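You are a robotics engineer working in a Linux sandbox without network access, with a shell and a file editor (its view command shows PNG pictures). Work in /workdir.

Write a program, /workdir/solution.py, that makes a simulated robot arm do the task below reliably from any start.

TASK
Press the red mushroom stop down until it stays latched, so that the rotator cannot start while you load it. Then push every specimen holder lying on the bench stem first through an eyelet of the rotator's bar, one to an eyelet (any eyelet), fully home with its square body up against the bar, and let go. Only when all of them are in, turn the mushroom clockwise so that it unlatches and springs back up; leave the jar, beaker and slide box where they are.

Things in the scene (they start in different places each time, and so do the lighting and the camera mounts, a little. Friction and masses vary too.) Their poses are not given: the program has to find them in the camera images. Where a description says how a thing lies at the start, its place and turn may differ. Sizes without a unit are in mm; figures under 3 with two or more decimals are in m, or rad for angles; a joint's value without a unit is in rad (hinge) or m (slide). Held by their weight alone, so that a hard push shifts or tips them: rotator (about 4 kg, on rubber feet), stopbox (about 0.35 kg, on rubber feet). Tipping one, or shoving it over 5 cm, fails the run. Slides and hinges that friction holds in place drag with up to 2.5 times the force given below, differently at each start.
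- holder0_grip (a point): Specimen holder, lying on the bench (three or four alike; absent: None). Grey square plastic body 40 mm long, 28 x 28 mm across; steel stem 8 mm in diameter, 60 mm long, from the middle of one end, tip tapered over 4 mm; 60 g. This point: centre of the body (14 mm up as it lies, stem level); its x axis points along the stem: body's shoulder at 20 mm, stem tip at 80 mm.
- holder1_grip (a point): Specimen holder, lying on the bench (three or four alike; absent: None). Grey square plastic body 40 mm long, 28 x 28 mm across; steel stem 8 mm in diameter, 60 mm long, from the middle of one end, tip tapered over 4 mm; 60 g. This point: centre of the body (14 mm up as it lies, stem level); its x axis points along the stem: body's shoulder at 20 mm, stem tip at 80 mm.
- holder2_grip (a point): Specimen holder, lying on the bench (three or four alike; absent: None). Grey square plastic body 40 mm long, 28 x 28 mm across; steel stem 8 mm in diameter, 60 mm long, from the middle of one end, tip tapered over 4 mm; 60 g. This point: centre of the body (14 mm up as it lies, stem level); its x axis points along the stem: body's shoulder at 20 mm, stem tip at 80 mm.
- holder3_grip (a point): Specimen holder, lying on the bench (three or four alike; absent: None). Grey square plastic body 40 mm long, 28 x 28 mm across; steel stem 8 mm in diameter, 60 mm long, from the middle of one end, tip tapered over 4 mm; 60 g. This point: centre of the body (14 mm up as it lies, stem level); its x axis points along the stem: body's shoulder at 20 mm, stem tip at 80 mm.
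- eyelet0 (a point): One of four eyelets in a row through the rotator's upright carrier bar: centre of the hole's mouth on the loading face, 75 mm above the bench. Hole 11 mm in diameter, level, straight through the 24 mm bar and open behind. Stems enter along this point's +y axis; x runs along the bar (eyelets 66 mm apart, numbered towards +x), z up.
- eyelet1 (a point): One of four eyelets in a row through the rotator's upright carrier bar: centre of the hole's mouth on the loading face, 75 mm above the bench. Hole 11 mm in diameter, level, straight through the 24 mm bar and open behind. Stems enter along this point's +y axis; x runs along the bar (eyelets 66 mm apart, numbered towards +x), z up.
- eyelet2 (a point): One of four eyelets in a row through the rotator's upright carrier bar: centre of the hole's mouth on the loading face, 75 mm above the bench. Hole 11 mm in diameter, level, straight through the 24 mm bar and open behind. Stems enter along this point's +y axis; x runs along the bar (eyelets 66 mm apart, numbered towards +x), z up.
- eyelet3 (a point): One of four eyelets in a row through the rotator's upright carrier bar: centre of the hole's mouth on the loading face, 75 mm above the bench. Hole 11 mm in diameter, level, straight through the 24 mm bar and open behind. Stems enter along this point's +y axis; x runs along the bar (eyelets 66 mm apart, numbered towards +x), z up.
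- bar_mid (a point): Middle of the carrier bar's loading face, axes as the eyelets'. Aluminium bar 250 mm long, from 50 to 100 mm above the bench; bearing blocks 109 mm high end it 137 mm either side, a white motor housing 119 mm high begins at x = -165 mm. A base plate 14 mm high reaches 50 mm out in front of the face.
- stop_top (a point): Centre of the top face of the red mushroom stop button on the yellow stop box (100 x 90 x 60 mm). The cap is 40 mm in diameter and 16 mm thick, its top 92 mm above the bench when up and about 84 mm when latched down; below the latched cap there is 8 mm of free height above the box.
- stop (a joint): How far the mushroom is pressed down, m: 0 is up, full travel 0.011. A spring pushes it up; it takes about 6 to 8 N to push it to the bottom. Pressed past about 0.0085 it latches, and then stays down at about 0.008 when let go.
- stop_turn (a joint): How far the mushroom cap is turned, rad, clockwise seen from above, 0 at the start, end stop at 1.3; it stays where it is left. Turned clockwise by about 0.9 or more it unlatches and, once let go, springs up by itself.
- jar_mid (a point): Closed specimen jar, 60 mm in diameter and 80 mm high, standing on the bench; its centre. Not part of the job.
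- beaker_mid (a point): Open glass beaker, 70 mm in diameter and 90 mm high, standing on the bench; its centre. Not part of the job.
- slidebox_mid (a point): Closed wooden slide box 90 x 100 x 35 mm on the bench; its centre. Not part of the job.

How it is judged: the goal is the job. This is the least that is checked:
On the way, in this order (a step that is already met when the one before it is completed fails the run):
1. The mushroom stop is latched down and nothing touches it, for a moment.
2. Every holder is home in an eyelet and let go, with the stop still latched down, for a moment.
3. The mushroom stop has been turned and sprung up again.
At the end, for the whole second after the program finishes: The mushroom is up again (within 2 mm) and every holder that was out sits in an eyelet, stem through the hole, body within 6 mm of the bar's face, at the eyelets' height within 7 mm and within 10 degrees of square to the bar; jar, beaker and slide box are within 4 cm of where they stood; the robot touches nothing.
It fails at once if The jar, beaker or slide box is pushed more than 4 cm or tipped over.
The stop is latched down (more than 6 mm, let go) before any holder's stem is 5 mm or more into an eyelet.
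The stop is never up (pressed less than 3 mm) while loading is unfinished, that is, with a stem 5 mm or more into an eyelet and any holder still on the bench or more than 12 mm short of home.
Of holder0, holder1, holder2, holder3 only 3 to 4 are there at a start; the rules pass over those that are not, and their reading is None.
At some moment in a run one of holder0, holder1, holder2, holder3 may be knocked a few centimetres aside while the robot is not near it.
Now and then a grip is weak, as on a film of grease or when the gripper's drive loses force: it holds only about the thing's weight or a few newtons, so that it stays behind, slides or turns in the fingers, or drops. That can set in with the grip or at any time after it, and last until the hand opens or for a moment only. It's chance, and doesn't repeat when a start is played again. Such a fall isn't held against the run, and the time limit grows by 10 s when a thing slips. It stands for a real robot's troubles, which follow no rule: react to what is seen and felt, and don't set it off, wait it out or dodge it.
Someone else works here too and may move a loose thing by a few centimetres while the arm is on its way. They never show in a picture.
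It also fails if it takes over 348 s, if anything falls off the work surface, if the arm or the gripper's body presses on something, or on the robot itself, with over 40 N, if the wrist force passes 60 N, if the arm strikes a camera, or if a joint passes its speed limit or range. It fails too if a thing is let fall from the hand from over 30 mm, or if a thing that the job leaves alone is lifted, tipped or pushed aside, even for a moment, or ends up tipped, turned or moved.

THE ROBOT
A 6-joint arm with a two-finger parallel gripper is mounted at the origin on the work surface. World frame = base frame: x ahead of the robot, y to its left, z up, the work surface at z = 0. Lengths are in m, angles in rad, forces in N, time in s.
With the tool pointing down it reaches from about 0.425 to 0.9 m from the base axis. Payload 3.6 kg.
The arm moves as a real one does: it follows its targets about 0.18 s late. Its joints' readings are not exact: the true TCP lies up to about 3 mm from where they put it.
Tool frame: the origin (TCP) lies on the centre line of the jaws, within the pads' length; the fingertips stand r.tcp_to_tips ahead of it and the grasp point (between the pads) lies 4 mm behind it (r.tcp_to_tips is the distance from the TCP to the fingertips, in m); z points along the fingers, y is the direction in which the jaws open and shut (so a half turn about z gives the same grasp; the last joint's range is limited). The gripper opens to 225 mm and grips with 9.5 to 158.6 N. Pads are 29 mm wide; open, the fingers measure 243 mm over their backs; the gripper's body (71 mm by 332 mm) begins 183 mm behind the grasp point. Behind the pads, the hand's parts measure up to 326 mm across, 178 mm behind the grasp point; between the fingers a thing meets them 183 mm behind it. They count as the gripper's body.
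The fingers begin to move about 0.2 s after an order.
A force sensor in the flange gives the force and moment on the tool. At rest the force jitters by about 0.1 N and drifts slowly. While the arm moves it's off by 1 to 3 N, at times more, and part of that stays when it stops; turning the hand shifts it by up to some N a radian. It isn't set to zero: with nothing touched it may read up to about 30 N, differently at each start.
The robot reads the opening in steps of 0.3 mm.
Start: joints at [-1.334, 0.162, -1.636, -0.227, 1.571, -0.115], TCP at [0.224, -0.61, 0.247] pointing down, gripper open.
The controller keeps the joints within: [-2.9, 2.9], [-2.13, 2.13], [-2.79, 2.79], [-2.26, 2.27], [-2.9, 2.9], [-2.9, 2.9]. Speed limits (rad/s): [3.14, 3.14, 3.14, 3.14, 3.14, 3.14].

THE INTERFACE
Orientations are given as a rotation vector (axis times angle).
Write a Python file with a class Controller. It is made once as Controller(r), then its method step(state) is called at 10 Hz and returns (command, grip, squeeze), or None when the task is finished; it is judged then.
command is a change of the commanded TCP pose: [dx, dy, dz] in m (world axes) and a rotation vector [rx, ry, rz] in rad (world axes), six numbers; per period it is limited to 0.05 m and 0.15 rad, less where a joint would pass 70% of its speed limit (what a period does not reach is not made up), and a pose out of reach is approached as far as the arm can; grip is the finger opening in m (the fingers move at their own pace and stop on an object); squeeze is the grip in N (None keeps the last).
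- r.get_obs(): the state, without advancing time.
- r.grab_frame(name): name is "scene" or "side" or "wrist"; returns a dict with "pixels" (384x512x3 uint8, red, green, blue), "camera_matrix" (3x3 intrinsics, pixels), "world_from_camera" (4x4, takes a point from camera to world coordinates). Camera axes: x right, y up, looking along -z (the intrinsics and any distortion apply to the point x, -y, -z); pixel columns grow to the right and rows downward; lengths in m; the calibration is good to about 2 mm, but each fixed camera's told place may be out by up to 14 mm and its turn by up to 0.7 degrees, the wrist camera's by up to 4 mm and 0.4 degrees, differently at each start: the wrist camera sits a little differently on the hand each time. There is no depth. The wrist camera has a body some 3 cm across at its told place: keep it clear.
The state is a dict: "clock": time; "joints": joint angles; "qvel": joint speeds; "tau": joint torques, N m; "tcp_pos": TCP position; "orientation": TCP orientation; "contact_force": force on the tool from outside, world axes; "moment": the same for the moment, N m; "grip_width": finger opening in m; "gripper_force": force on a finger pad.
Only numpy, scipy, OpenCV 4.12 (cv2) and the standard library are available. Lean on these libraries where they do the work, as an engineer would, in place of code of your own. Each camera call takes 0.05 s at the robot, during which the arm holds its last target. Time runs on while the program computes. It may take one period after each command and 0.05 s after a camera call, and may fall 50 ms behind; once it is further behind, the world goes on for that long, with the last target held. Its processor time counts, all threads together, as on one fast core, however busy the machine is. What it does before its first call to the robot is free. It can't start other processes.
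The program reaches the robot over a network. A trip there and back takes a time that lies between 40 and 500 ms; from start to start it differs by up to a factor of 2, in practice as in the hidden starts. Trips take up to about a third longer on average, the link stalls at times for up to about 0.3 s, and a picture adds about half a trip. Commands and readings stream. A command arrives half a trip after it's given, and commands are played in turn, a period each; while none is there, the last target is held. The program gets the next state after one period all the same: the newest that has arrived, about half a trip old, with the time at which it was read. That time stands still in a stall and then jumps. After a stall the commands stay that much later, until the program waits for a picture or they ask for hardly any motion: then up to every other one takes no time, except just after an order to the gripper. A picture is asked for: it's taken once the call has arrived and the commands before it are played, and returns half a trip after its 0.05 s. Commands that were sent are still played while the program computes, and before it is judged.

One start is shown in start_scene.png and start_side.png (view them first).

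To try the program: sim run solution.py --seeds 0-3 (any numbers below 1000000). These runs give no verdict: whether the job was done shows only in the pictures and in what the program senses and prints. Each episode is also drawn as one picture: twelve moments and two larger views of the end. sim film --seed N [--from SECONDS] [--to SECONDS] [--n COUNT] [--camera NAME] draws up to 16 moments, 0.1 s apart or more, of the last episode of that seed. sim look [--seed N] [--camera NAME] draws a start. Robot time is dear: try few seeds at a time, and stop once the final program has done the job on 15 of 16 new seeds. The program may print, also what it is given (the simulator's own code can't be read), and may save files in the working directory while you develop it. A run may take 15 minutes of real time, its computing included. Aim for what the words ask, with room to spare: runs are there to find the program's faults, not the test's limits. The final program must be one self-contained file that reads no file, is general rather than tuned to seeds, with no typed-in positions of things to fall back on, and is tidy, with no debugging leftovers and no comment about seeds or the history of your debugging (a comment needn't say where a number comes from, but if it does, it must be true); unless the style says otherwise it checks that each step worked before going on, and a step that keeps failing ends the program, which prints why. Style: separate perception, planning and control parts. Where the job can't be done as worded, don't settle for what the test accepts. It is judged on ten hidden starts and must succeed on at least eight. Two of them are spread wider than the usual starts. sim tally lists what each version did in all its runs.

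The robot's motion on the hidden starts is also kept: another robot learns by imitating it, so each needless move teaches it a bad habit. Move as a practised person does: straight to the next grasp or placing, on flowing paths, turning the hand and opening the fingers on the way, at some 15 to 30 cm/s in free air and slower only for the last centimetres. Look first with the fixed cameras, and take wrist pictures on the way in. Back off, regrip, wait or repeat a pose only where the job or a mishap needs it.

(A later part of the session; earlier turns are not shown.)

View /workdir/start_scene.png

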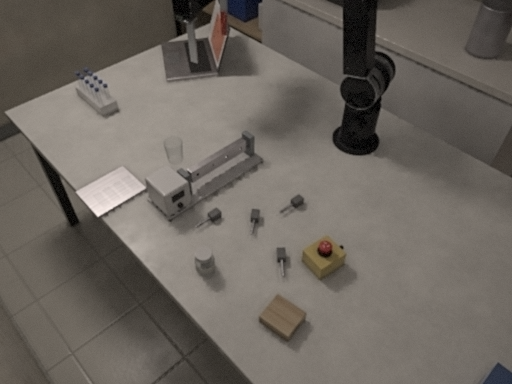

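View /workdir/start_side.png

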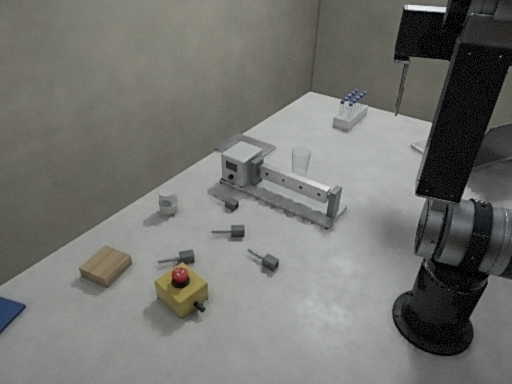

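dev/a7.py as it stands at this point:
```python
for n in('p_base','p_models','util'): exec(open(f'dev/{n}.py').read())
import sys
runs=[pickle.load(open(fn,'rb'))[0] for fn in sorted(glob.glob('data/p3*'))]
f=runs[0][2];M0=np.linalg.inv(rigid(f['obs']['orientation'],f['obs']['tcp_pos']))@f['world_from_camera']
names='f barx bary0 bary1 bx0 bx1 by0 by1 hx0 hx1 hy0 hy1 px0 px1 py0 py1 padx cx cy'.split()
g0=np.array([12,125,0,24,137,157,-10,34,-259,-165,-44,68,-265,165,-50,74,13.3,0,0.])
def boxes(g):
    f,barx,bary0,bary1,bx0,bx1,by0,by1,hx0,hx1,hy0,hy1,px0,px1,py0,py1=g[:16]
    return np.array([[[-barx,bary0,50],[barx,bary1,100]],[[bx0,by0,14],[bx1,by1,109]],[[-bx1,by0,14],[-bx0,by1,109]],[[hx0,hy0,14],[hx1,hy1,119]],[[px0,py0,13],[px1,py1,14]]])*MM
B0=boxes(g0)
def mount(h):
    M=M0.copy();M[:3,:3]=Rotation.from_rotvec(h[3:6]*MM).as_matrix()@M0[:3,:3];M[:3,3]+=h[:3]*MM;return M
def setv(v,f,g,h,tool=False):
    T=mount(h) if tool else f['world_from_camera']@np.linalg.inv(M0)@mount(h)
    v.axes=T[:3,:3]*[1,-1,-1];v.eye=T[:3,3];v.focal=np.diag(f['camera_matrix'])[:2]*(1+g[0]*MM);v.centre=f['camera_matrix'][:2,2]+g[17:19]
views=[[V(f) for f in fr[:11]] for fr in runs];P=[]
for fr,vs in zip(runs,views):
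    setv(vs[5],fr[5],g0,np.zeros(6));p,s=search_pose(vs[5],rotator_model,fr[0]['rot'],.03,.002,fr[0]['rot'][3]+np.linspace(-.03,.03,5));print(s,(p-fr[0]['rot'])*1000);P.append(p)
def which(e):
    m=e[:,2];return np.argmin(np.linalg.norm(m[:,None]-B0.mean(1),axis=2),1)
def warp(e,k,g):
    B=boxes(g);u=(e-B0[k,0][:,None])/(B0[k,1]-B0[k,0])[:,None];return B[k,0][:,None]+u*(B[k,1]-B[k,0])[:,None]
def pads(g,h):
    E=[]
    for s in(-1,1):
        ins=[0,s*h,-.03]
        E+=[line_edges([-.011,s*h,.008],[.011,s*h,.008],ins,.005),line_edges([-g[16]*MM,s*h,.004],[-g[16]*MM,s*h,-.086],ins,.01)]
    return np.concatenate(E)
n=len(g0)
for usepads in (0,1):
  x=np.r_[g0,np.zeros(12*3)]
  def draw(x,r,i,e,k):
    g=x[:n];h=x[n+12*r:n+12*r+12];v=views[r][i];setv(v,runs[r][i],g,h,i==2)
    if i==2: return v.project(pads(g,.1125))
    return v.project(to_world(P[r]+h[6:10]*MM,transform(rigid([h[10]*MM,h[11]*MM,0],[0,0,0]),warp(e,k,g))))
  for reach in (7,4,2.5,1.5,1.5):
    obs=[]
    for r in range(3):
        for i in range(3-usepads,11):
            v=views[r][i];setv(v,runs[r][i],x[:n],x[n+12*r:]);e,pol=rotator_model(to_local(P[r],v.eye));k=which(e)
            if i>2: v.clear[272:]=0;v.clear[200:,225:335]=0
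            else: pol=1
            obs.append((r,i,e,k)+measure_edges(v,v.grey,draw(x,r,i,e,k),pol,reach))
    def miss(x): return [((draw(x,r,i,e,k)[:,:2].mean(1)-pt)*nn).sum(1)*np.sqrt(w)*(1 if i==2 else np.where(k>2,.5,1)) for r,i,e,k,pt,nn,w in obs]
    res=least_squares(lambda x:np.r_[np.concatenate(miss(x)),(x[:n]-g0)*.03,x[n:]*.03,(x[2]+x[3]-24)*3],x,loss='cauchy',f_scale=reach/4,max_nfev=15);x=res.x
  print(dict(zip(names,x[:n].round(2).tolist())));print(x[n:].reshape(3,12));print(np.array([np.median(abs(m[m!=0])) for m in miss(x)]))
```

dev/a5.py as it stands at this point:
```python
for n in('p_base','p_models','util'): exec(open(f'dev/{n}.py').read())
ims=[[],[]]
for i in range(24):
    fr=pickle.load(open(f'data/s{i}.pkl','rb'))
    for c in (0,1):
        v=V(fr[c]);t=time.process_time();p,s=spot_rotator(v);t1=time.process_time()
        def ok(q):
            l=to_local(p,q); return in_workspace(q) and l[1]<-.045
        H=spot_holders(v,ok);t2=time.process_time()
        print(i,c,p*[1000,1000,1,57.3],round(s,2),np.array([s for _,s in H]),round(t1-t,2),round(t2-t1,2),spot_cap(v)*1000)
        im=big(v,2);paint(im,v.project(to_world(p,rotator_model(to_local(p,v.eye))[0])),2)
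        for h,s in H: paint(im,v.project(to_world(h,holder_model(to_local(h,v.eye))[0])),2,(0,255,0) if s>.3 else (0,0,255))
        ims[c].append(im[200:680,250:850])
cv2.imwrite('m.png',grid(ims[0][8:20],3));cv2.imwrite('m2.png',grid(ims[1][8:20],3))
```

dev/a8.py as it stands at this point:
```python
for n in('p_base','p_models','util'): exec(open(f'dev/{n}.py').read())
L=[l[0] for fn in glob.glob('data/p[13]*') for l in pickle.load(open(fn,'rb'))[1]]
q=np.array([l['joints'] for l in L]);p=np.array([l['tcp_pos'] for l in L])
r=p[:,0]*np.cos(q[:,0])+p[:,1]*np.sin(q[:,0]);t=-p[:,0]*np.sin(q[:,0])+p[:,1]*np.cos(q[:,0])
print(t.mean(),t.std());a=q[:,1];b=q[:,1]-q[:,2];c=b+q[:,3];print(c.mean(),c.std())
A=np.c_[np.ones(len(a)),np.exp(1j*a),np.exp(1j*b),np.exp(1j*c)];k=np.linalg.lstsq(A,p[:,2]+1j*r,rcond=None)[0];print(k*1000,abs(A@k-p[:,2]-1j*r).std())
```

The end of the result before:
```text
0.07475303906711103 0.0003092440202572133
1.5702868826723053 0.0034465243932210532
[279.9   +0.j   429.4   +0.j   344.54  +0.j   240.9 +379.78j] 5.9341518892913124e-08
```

```bash
cd /workdir; python3 - <<'E'
s=open('dev/a7.py').read()
s=s.replace("def setv(",'''def jerr(q,d):
    a=q[1];b=a-q[2];c=b+q[3];R=turn(q[0])
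    o=np.cumsum([[0,.07475,.2799],[.4294*np.sin(a),0,.4294*np.cos(a)],[.3445*np.sin(b),0,.3445*np.cos(b)],[.2409,0,0]],0)@R.T
    O=np.array([[0,0,0],o[0],o[1],o[2],o[3],o[3]]);W=np.array([[0,0,1],R[:,1],R[:,1],R[:,1],R[:,0],[0,0,1]])*d[:,None]*MM
    return rigid(W.sum(0),np.cross(O,W).sum(0))
def setv(''')
s=s.replace("else f['world_from_camera']@","else jerr(f['obs']['joints'],np.r_[0,h[8],h[10:14]])@f['world_from_camera']@")
s=s.replace("P[r]+h[6:10]*MM,transform(rigid([h[10]*MM,h[11]*MM,0],[0,0,0]),warp(e,k,g))","P[r]+h[6:10]*MM*[1,1,0,1],warp(e,k,g)")
s=s.replace("12*r+12","14*r+14").replace("12*r","14*r").replace("12*3","14*3").replace("(3,12)","(3,14)").replace("x[n:]*.03","x[n:]*.12").replace("loss='cauchy',f_scale=reach/4,max_nfev=15","loss='soft_l1',f_scale=reach/5,max_nfev=12")
s+='''  for r in range(3):
    f=runs[r][11];h=x[n+14*r:];print('tcp err',(transform(jerr(f['obs']['joints'],np.r_[0,h[8],h[10:14]]),f['obs']['tcp_pos'])-f['obs']['tcp_pos'])*1000)
ims=[]
for r,i,e,k,pt,nn,w in obs:
    if (r,i) in((0,5),(0,7),(0,9),(1,5),(2,5),(2,9),(0,2),(2,2)):
        im=big(views[r][i],2);uv=draw(x,r,i,e,k);paint(im,uv,2);m=uv[:,:2].mean(1);d=((pt-m)*nn).sum(1)[:,None]*nn
        for a,b,ww in zip(m,m+d*15,w):
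            if ww>.3: cv2.line(im,tuple((a*2).astype(int)),tuple((b*2).astype(int)),(0,0,255))
        ims.append(im[:600])
cv2.imwrite('m.png',grid(ims,2))
'''
open('dev/a9.py','w').write(s)
E
time OMP_NUM_THREADS=1 python3 dev/a9.py
```

View /workdir/m.png

```text
Traceback (most recent call last):
  File "/workdir/dev/a9.py", line 23, in <module>
    setv(vs[5],fr[5],g0,np.zeros(6));p,s=search_pose(vs[5],rotator_model,fr[0]['rot'],.03,.002,fr[0]['rot'][3]+np.linspace(-.03,.03,5));print(s,(p-fr[0]['rot'])*1000);P.append(p)
    ~~~~^^^^^^^^^^^^^^^^^^^^^^^^^^^^
  File "/workdir/dev/a9.py", line 19, in setv
    T=mount(h) if tool else jerr(f['obs']['joints'],np.r_[0,h[8],h[10:14]])@f['world_from_camera']@np.linalg.inv(M0)@mount(h)
                                                            ~^^^
IndexError: index 8 is out of bounds for axis 0 with size 6

real	0m2.374s
user	0m1.076s
sys	0m0.589s
```

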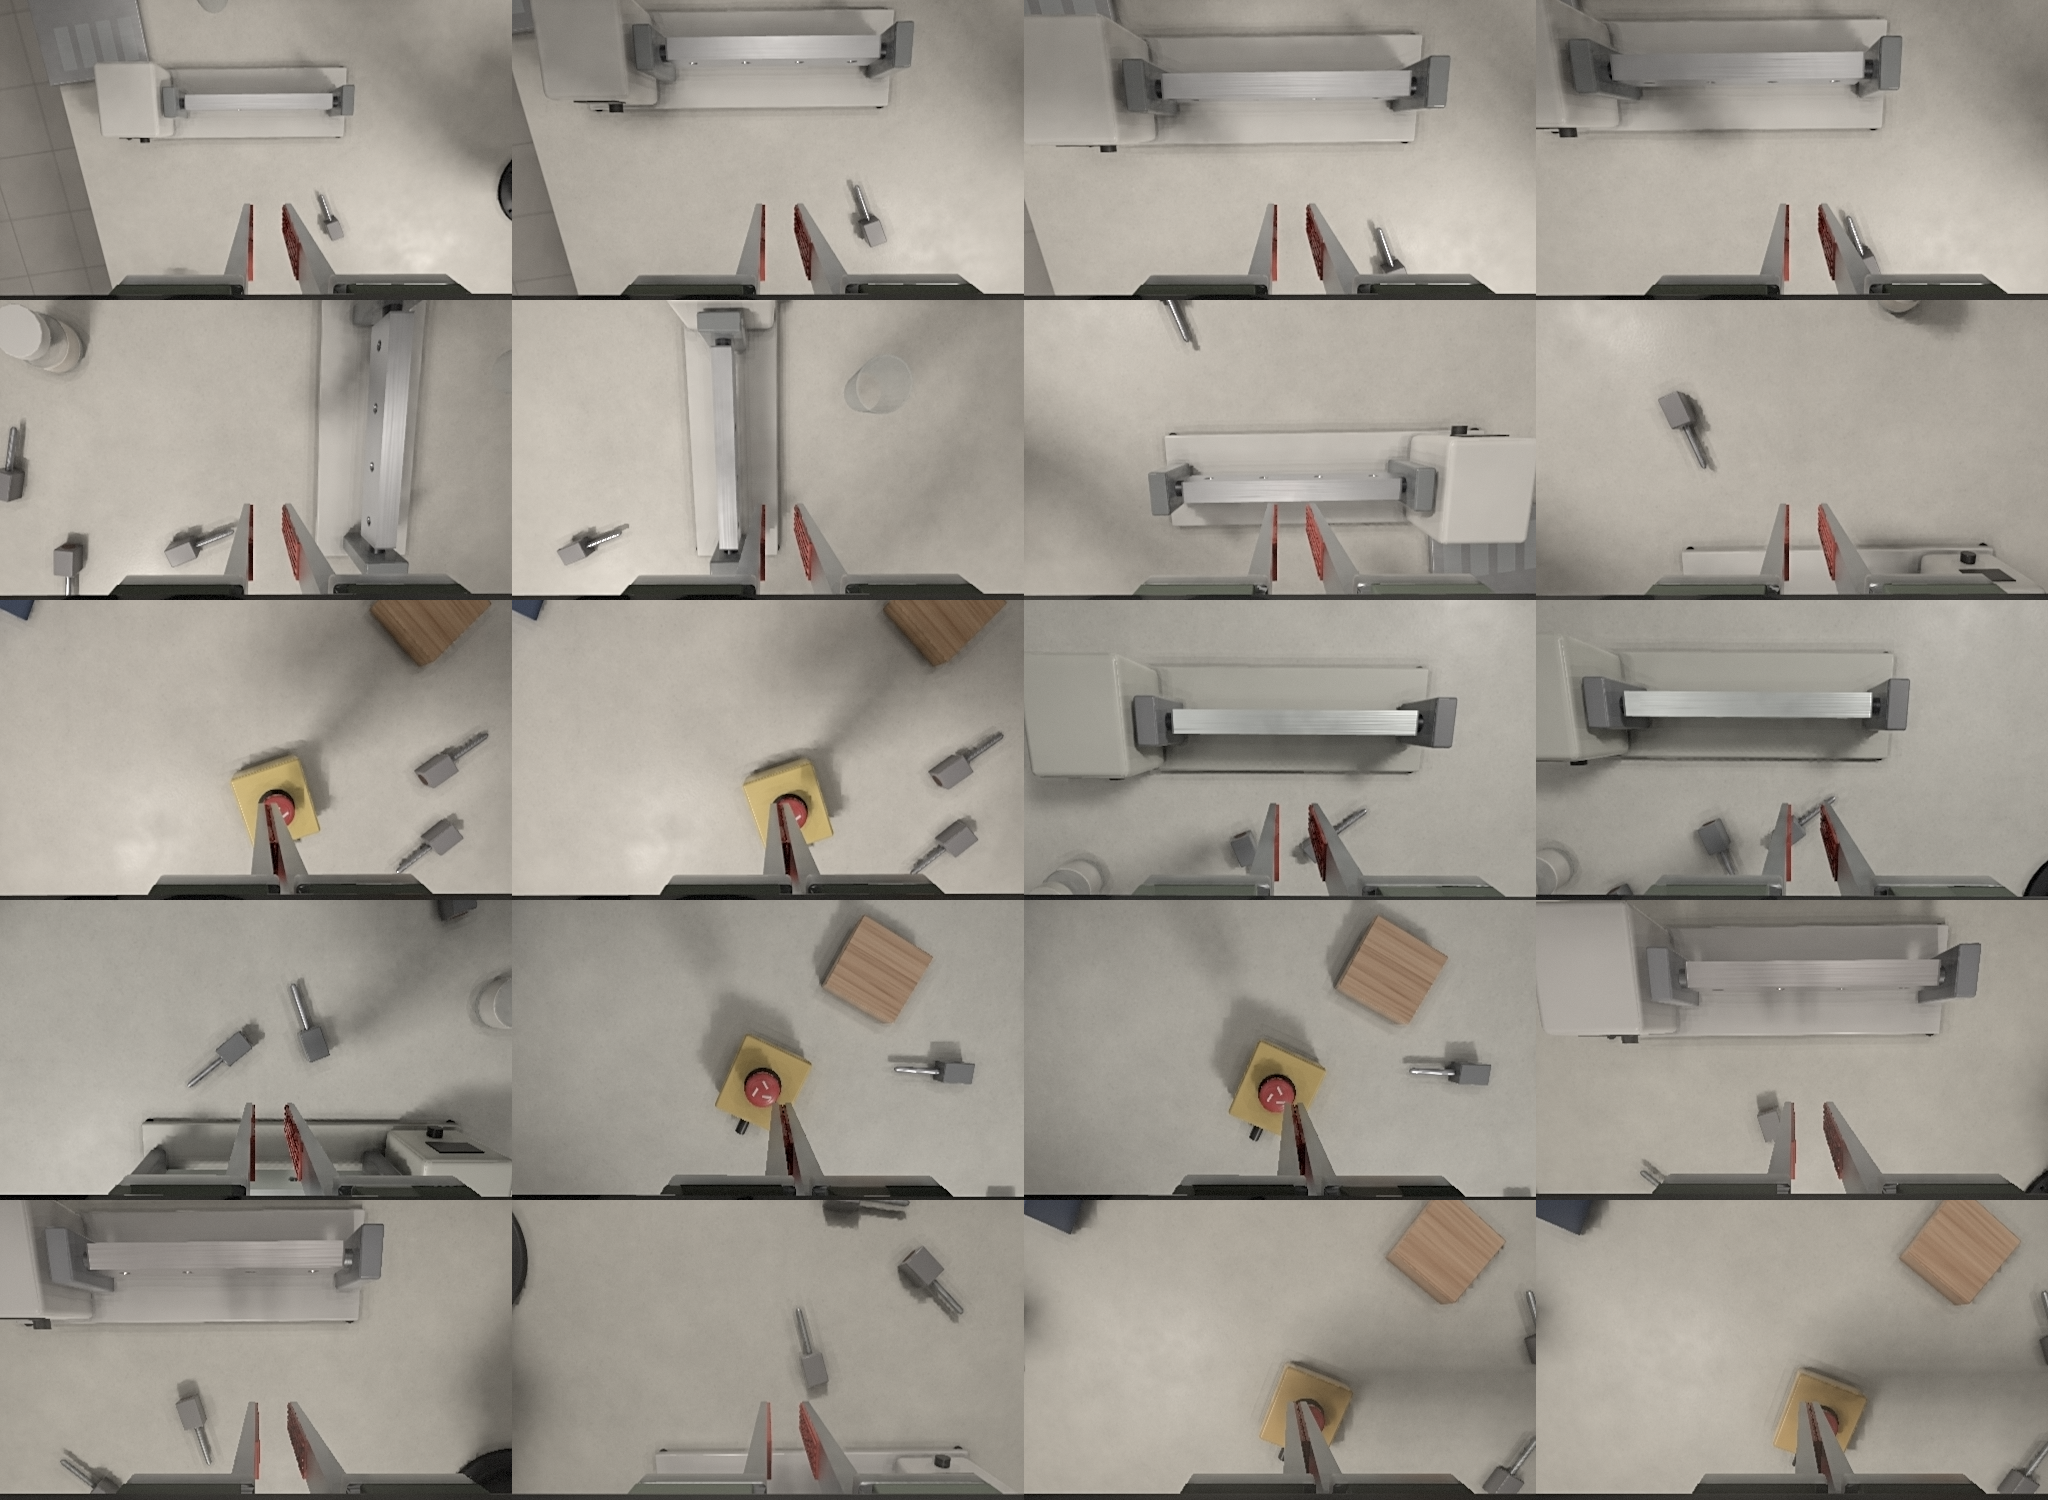

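```bash
cd /workdir; python3 - <<'E'
s=open('dev/a9.py').read()
s=s.replace("np.zeros(6))","np.zeros(14))").replace("cx cy'","cx cy k1 pady'").replace("13.3,0,0.]","13.3,0,0.,0,0]").replace("pads(g,.1125)","pads(g,.1125+g[20]*MM)")
s=s.replace("g[17:19]","g[17:19];v.k1=g[19]*MM")
s=s.replace("import sys","""def pr(self,points):
    l=(points-self.eye)@self.axes;u=l[...,:2]/l[...,2:];return u*(1+self.k1*(u**2).sum(-1,keepdims=True))*self.focal+self.centre
View.project=pr""")
open('dev/a9.py','w').write(s)
E
time OMP_NUM_THREADS=1 python3 dev/a9.py
```

```text
0.28581622 [  6. -24.   0.   0.]
0.45576945 [ -4.  14.   0. -15.]
0.2184331 [  6. -30.   0.   0.]
{'f': -9.92, 'barx': 124.4, 'bary0': -0.09, 'bary1': 24.09, 'bx0': 138.8, 'bx1': 158.05, 'by0': -12.04, 'by1': 35.92, 'hx0': -260.07, 'hx1': -164.37, 'hy0': -44.84, 'hy1': 70.98, 'px0': -263.63, 'px1': 168.98, 'py0': -50.19, 'py1': 78.76, 'padx': 13.3, 'cx': 0.71, 'cy': -0.96, 'k1': -2.46, 'pady': 0.0}
[[ 2.09  0.91  1.16 -4.15  1.29  4.82 -5.   -0.8  -0.27 -2.64  0.07 -1.95  1.49 -8.65]
 [ 0.21  0.3   1.43  1.18  4.46  3.15  1.08 -0.13  4.84  3.18  0.51 -2.98  3.2  -1.86]
 [ 0.6  -3.42  5.93 -1.49 -2.71  5.32 -4.39 -1.92 -3.4  -3.43 -0.94 -1.33  2.2  -6.91]]
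[0.24 0.22 0.24 0.21 0.11 0.21 0.2  0.21 0.24 0.23 0.19 0.26 0.24 0.25 0.23 0.25 0.25 0.25 0.21 0.21 0.2  0.23 0.19 0.19]
tcp err [0.22 0.88 0.59]
tcp err [-0.36  1.18 -2.74]
tcp err [0.59 1.54 3.01]
{'f': -10.44, 'barx': 124.44, 'bary0': -0.09, 'bary1': 24.1, 'bx0': 138.83, 'bx1': 158.07, 'by0': -12.04, 'by1': 35.95, 'hx0': -260.4, 'hx1': -164.3, 'hy0': -44.9, 'hy1': 71.02, 'px0': -263.32, 'px1': 168.98, 'py0': -50.18, 'py1': 78.81, 'padx': 13.93, 'cx': 0.59, 'cy': -1.03, 'k1': -2.67, 'pady': 1.1}
[[  2.07   0.49   1.64  -4.67   1.47   4.82  -4.78  -0.8   -0.92  -3.25   0.65  -2.77   1.66  -9.13]
 [  0.28   0.08   2.97   1.5    4.37   1.15   1.35  -0.24   1.6    2.6    1.03  -2.83   3.16  -4.43]
 [  0.36  -3.99   5.53  -1.63  -2.2    1.1   -4.41  -1.68  -2.23  -3.29  -0.87  -1.68   2.65 -11.03]]
[0.01 0.24 0.22 0.23 0.22 0.1  0.22 0.2  0.21 0.03 0.24 0.24 0.21 0.26 0.2  0.25 0.23 0.25 0.04 0.24 0.26 0.22 0.21 0.21 0.23 0.21 0.2 ]
tcp err [0.24 0.97 0.88]
tcp err [-0.29  1.19 -0.94]
tcp err [0.42 1.62 2.3 ]

real	2m10.691s
user	2m7.520s
sys	0m1.177s
```

```bash
cd /workdir; python3 - <<'E'
m=open('dev/p_models.py').read()
i=m.index('BAR =');j=m.index('STOP_BOX')
m=m[:i]+'''BAR = np.array([[-124.5, 0, 50], [124.5, 24, 100]]) * MM
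BEARINGS = np.array([[[138.8, -12, 14], [158, 36, 109]], [[-158, -12, 14], [-138.8, 36, 109]]]) * MM
HOUSING = np.array([[-260, -45, 14], [-164.5, 71, 119]]) * MM
PLATE = np.array([[-263.5, -50, 13], [169, 78.5, 14]]) * MM
'''+m[j:]
open('dev/p_models.py','w').write(m)
E
cat > dev/a10.py <<'E'
for n in('p_base','p_models','util'): exec(open(f'dev/{n}.py').read())
fr,log=pickle.load(open(sorted(glob.glob('data/p1*'))[-1],'rb'))
for i in (3,4,5,6,7,8,11):
    v=V(fr[i]);v.clear[272:]=0;t=time.process_time();H=spot_holders(v,in_workspace,5);t=time.process_time()-t
    for p,s in H[:4]:
        q,sup=refine_pose(v,holder_model,p,[.003,.003,.0005,.05]);print(i,round(s,2),q*1000,np.nanmean(sup).round(2),round(t,2))
for fn,t in zip(sorted(glob.glob('data/p3*')),(20.8,19.5)):
    fr,log=pickle.load(open(fn,'rb'));st=min((l[0] for l in log),key=lambda s:abs(s['clock']-t));print(st['clock'],st['tcp_pos']-fr[0]['cap'])
E
OMP_NUM_THREADS=1 python3 dev/a10.py; sed -i 's/spot_cap(v)\*1000/""/; s/ims\[0\]\[8:20\]/[ims[0][k] for k in (0,4,6,11,13,14,17,18,20)]/' dev/a5.py;  OMP_NUM_THREADS=1 python3 dev/a5.py >/dev/null
```

View /workdir/m.png

```text
3 0.32 [ 690.67  127.26   13.97 4634.78] 0.68 0.42
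3 0.31 [ 568.95 -256.24   13.98 3484.08] 0.51 0.42
3 0.2 [ 939.68  -44.73   14.   1560.84] 0.26 0.42
3 0.15 [ 288.99 -279.98   13.99  275.97] 0.19 0.42
4 0.37 [ 513.64 -114.04   13.99  196.81] 0.61 0.38
4 0.34 [ 691.94  127.18   14.01 4618.76] 0.55 0.38
4 0.28 [ 940.22  -67.73   13.97 1569.18] 0.39 0.38
4 0.26 [ 567.54 -257.27   13.99 3470.77] 0.53 0.38
5 0.35 [ 690.99  127.13   13.98 4635.38] 0.57 0.41
5 0.35 [ 940.45  -87.87   13.96 4711.89] 0.38 0.41
5 0.35 [ 513.6  -113.91   14.    192.67] 0.65 0.41
5 0.3 [ 567.49 -256.84   13.97 3470.94] 0.52 0.41
6 0.41 [ 512.24 -112.68   13.88  265.35] 0.64 0.37
6 0.27 [ 518.42  -20.19   13.96 1587.19] 0.55 0.37
6 0.24 [ 936.14  -36.24   13.97 4776.57] 0.37 0.37
6 0.18 [ 579.67 -230.1    13.92 5112.83] 0.26 0.37
7 0.38 [ 687.2   126.18   13.95 4667.95] 0.61 0.38
7 0.36 [ 511.52 -114.69   13.75 3443.36] 0.71 0.38
7 0.28 [ 556.8   195.48   14.02 4561.41] 0.46 0.38
7 0.23 [ 629.14 -181.48   13.99 4941.73] 0.31 0.38
8 0.37 [ 275.63 -290.24   14.04 3715.99] 0.63 0.38
8 0.36 [ 574.9  -231.18   13.91 4987.44] 0.58 0.38
8 0.35 [ 509.48 -118.4    14.    197.66] 0.51 0.38
8 0.18 [ 634.63 -137.76   14.01 3386.13] 0.35 0.38
11 0.45 [ 688.58  126.13   13.82 4620.94] 0.68 0.37
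11 0.37 [ 543.11  203.3    13.88 4629.54] 0.68 0.37
11 0.32 [ 434.36  144.66   13.83 2577.56] 0.56 0.37
11 0.31 [ 399.1   359.97   13.97 6073.03] 0.42 0.37
20.7667 [ 0.04 -0.17  0.06]
19.4583 [-0.05 -0.46  0.06]
```

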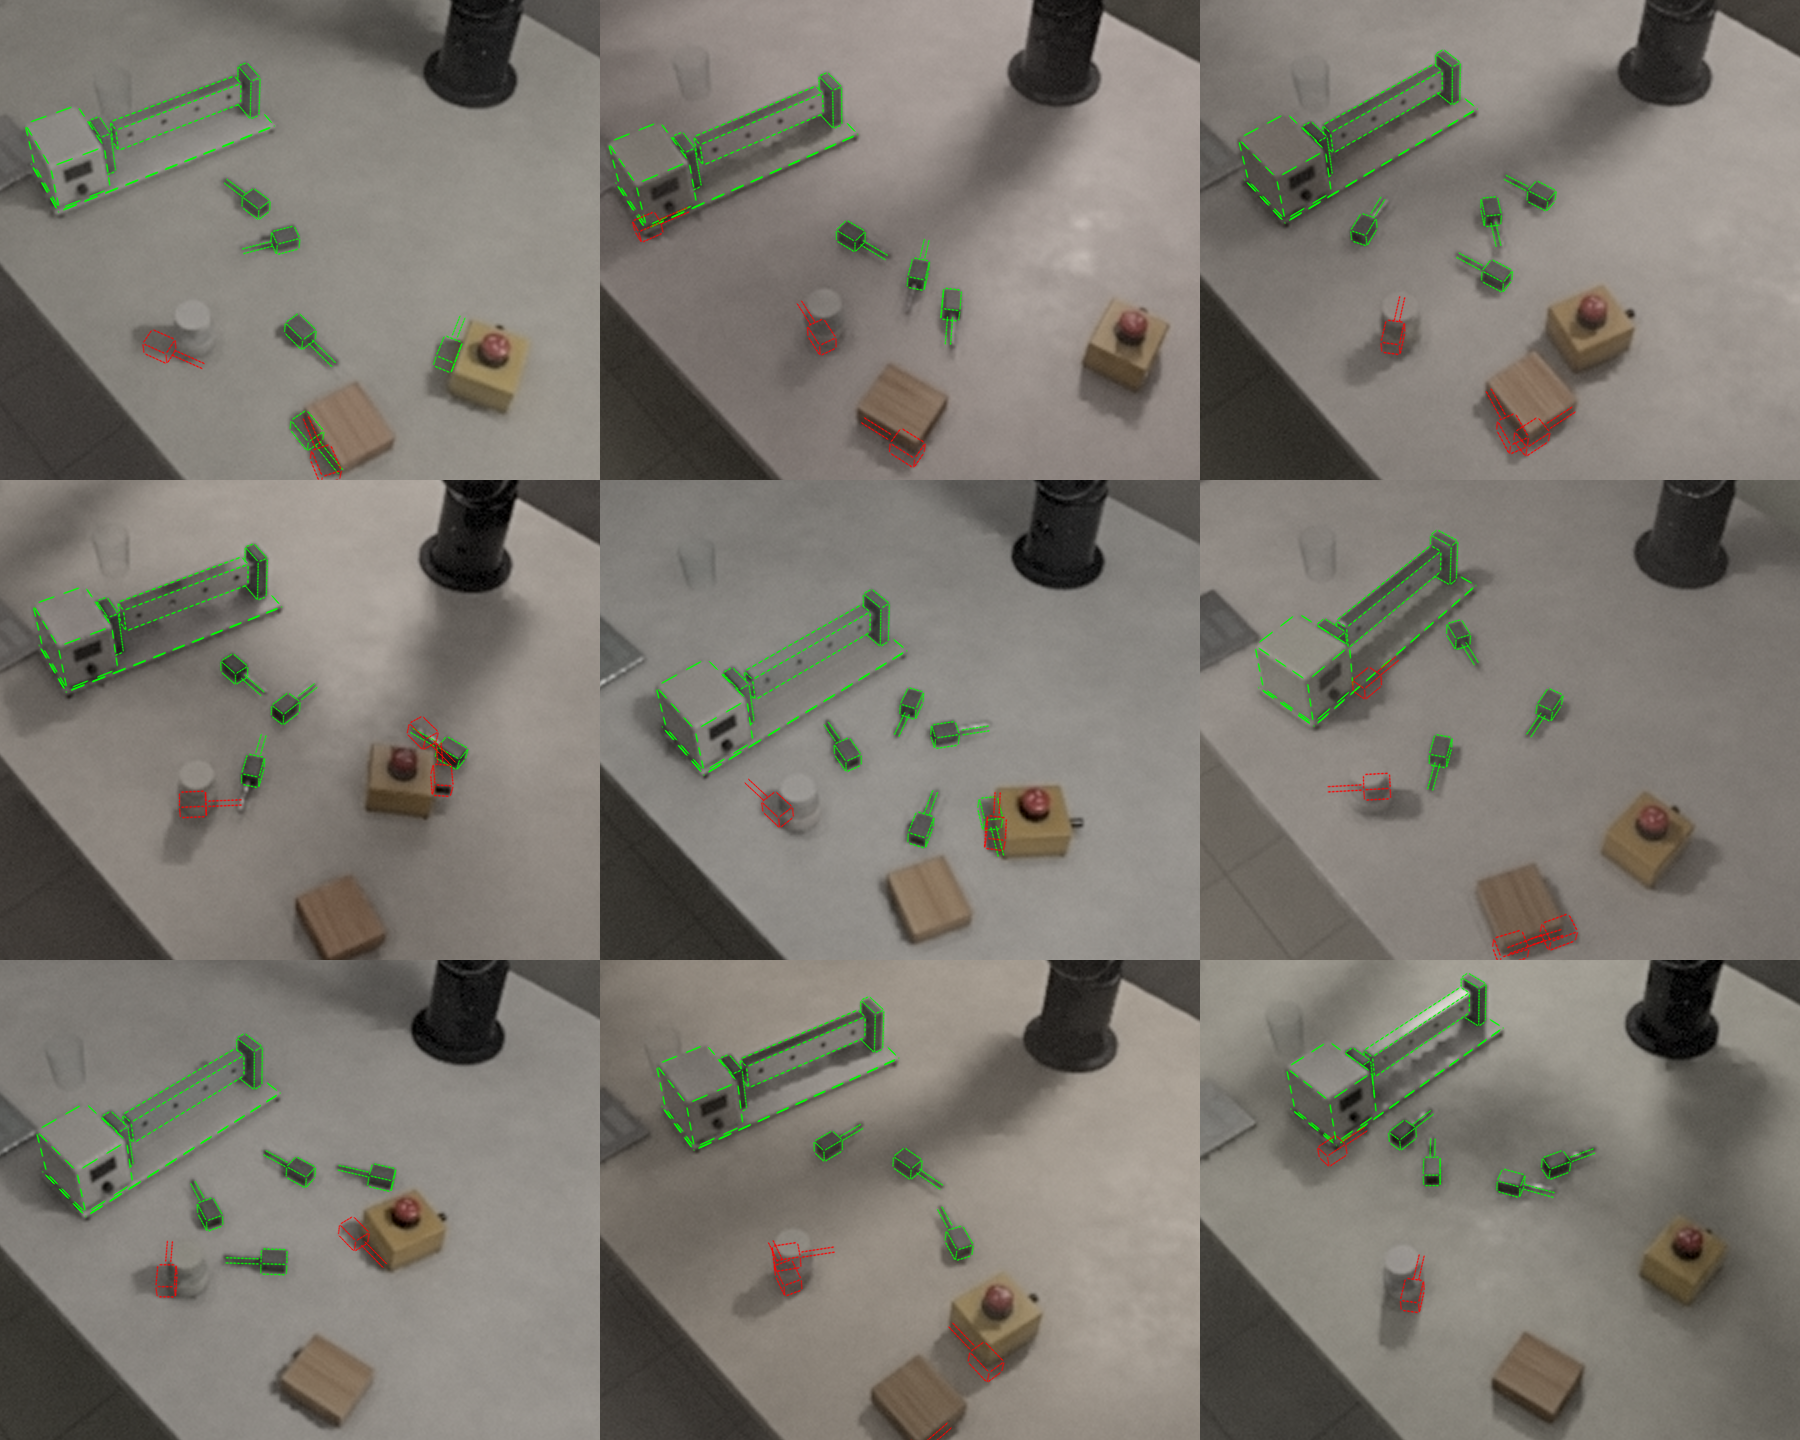

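```bash
cd /workdir; cat > dev/a11.py <<'E'
for n in('p_base','p_models','util'): exec(open(f'dev/{n}.py').read())
ims=[]
for fn in sorted(glob.glob('data/p[13]*')):
  fr,log=pickle.load(open(fn,'rb'))
  rot=spot_rotator(V(fr[1]))[0]
  for i in ((5,6,7,8,11) if 'p1' in fn else (4,7,10,11)):
    v=V(fr[i]);v.focal=v.focal*.99;v.clear[272:]=0;H=spot_holders(v,lambda q:in_workspace(q) and q[0]<.88 and to_local(rot,q)[1]<-.075,5)
    for p,s in H[:3]:
        q,sup=refine_pose(v,holder_model,p,[.003,.003,.0005,.05])
        a=big(v,3);b=a.copy();paint(b,v.project(to_world(q,holder_model(to_local(q,v.eye))[0])))
        c=v.project(to_world(q,[.015,0,0]))*3
        im=cv2.getRectSubPix(b,(300,300),tuple(c));cv2.putText(im,'%.2f'%s,(5,20),0,.7,(0,0,255),2);ims.append(im)
cv2.imwrite('m.png',grid(ims[:42],7))
E
OMP_NUM_THREADS=1 python3 dev/a11.py
```

View /workdir/m.png

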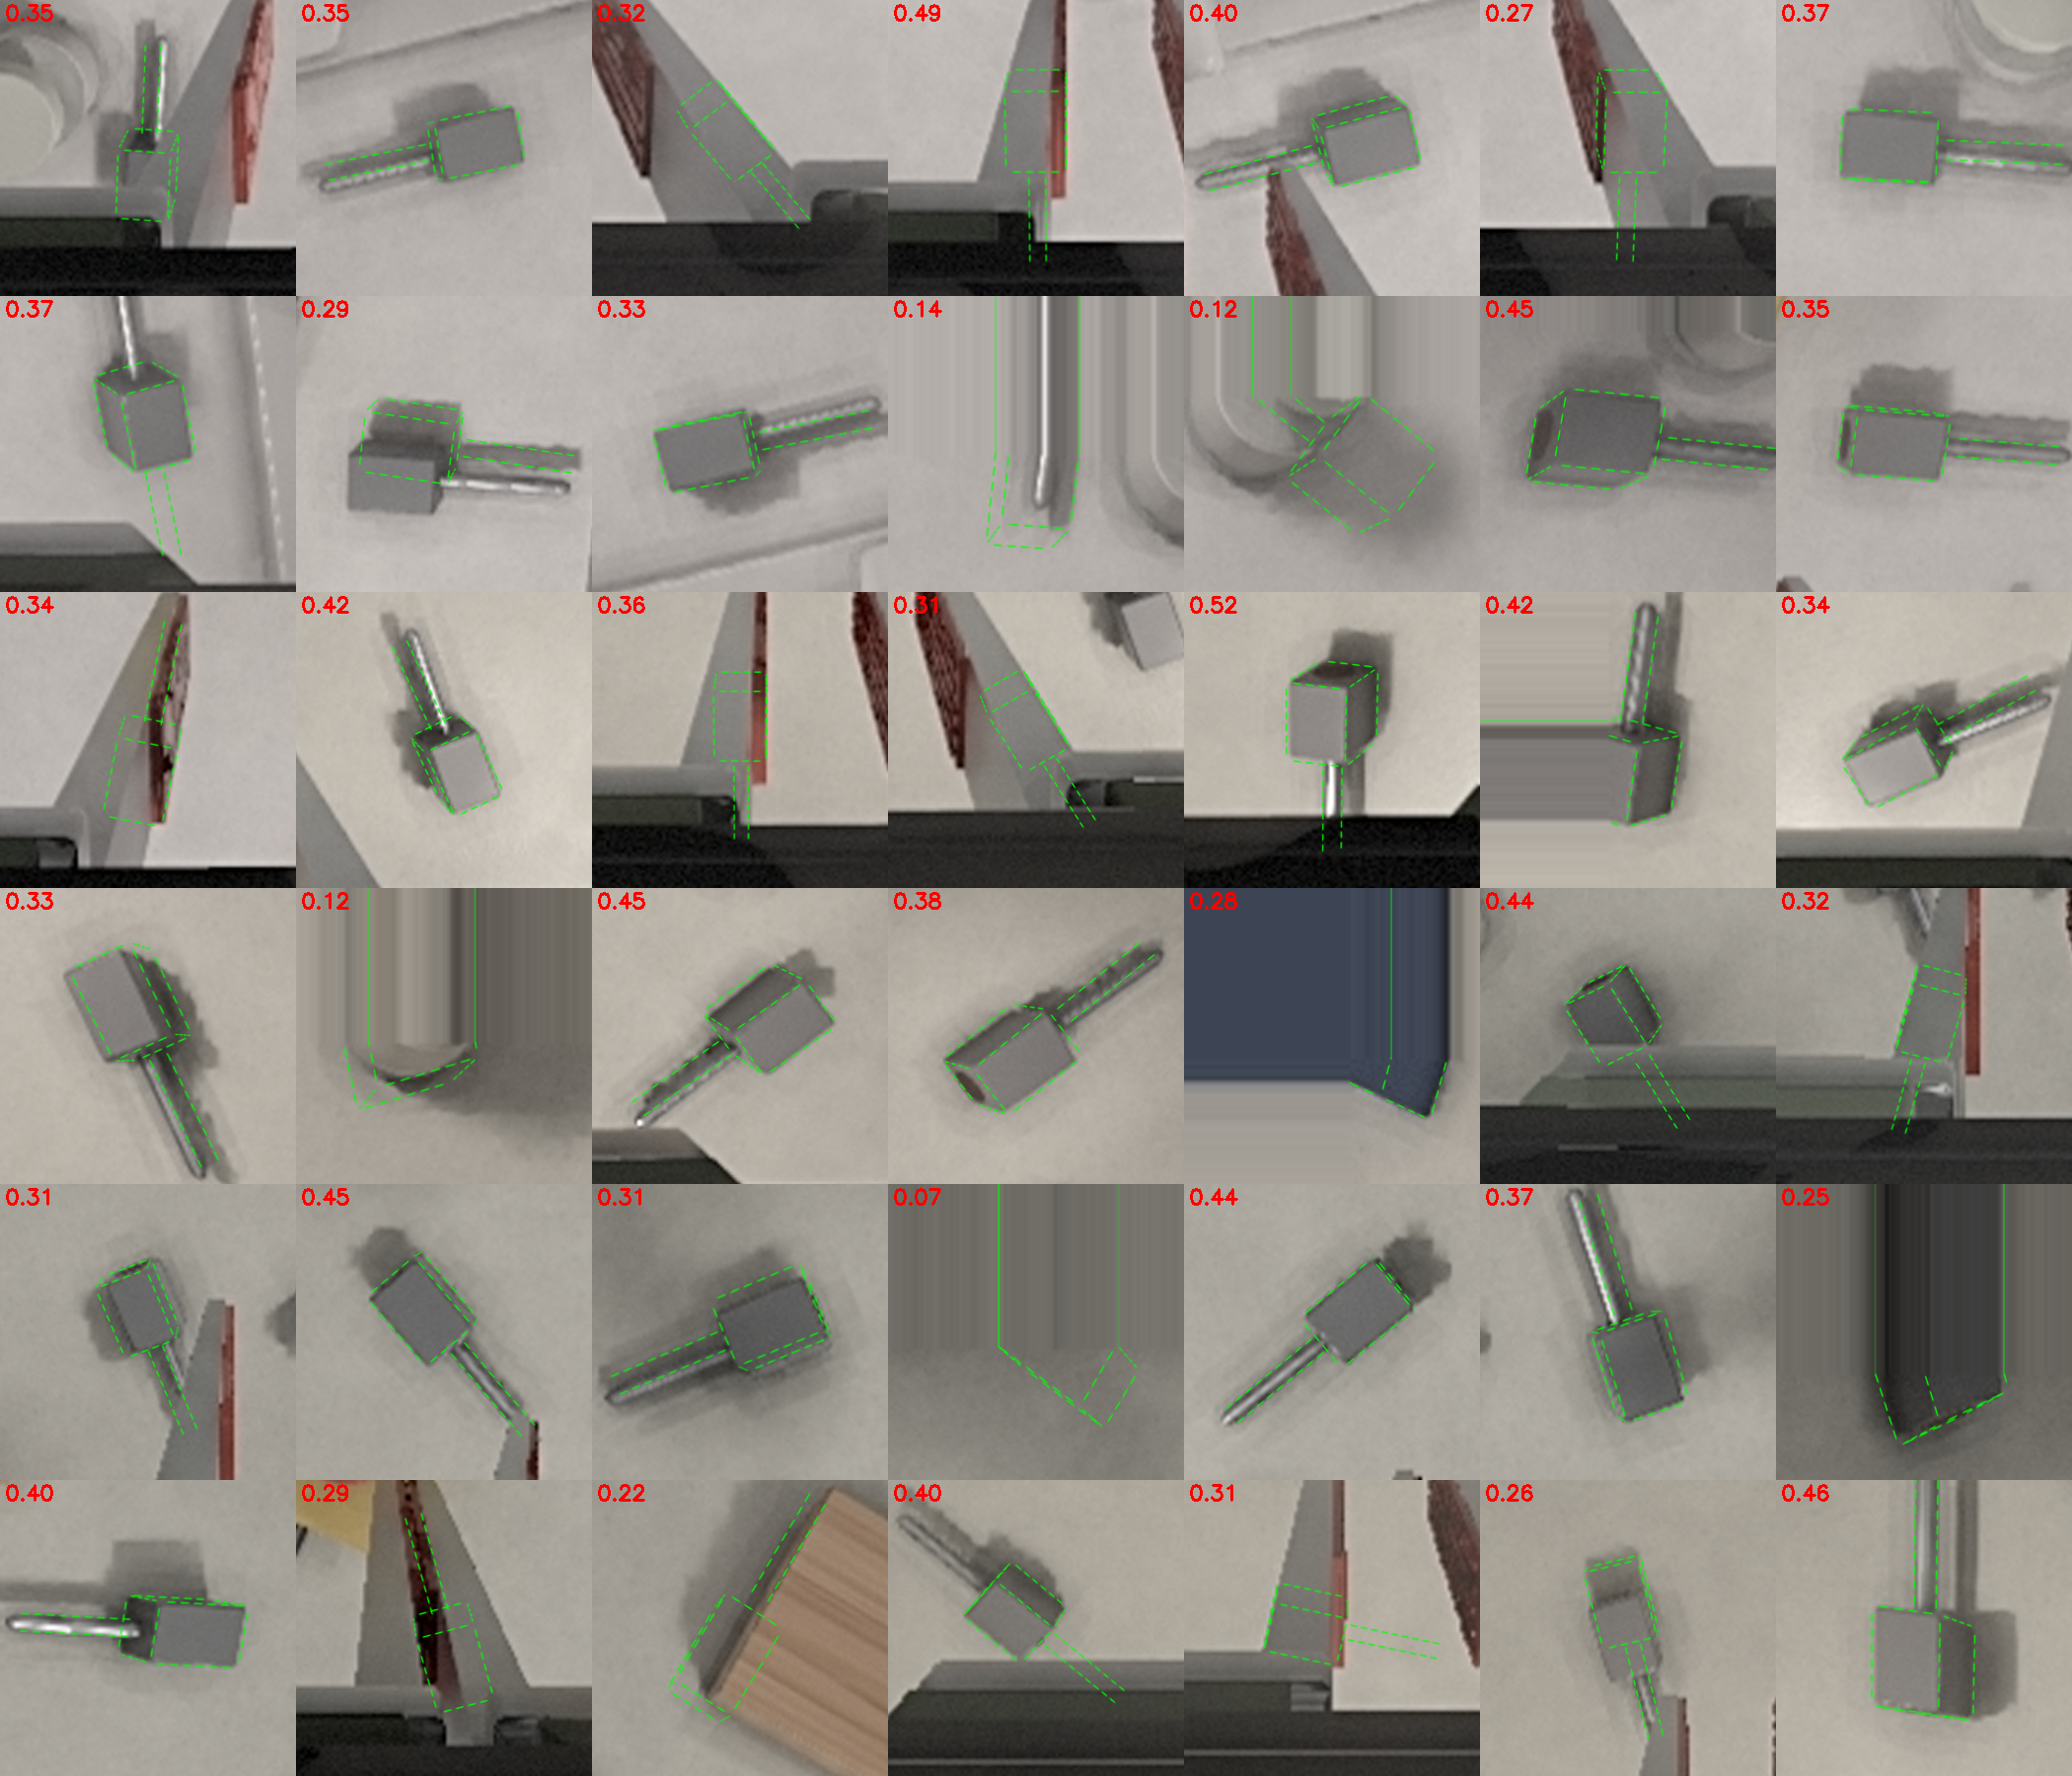

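```bash
cd /workdir; cat > dev/a12.py <<'E'
for n in('p_base','p_models','util'): exec(open(f'dev/{n}.py').read())
F=[]
for fn in sorted(glob.glob('data/p[13]*')):
  fr,log=pickle.load(open(fn,'rb')); F+=[fr[7],fr[11 if 'p1' in fn else 10]]
for i in (0,4,12,18,19,20): F+=pickle.load(open(f'data/s{i}.pkl','rb'))[:2]
ims=[]
for f in F:
    r,g,b=cv2.split(np.log(cv2.GaussianBlur(f['pixels'].astype(np.float32),(0,0),1)+5));c=b-(r+g)/2;c-=np.median(c[100:300,100:400])
    ims.append(np.clip(100+c*1500,0,255).astype(np.uint8))
cv2.imwrite('m.png',grid(ims,4))
E
python3 dev/a12.py
```

View /workdir/m.png

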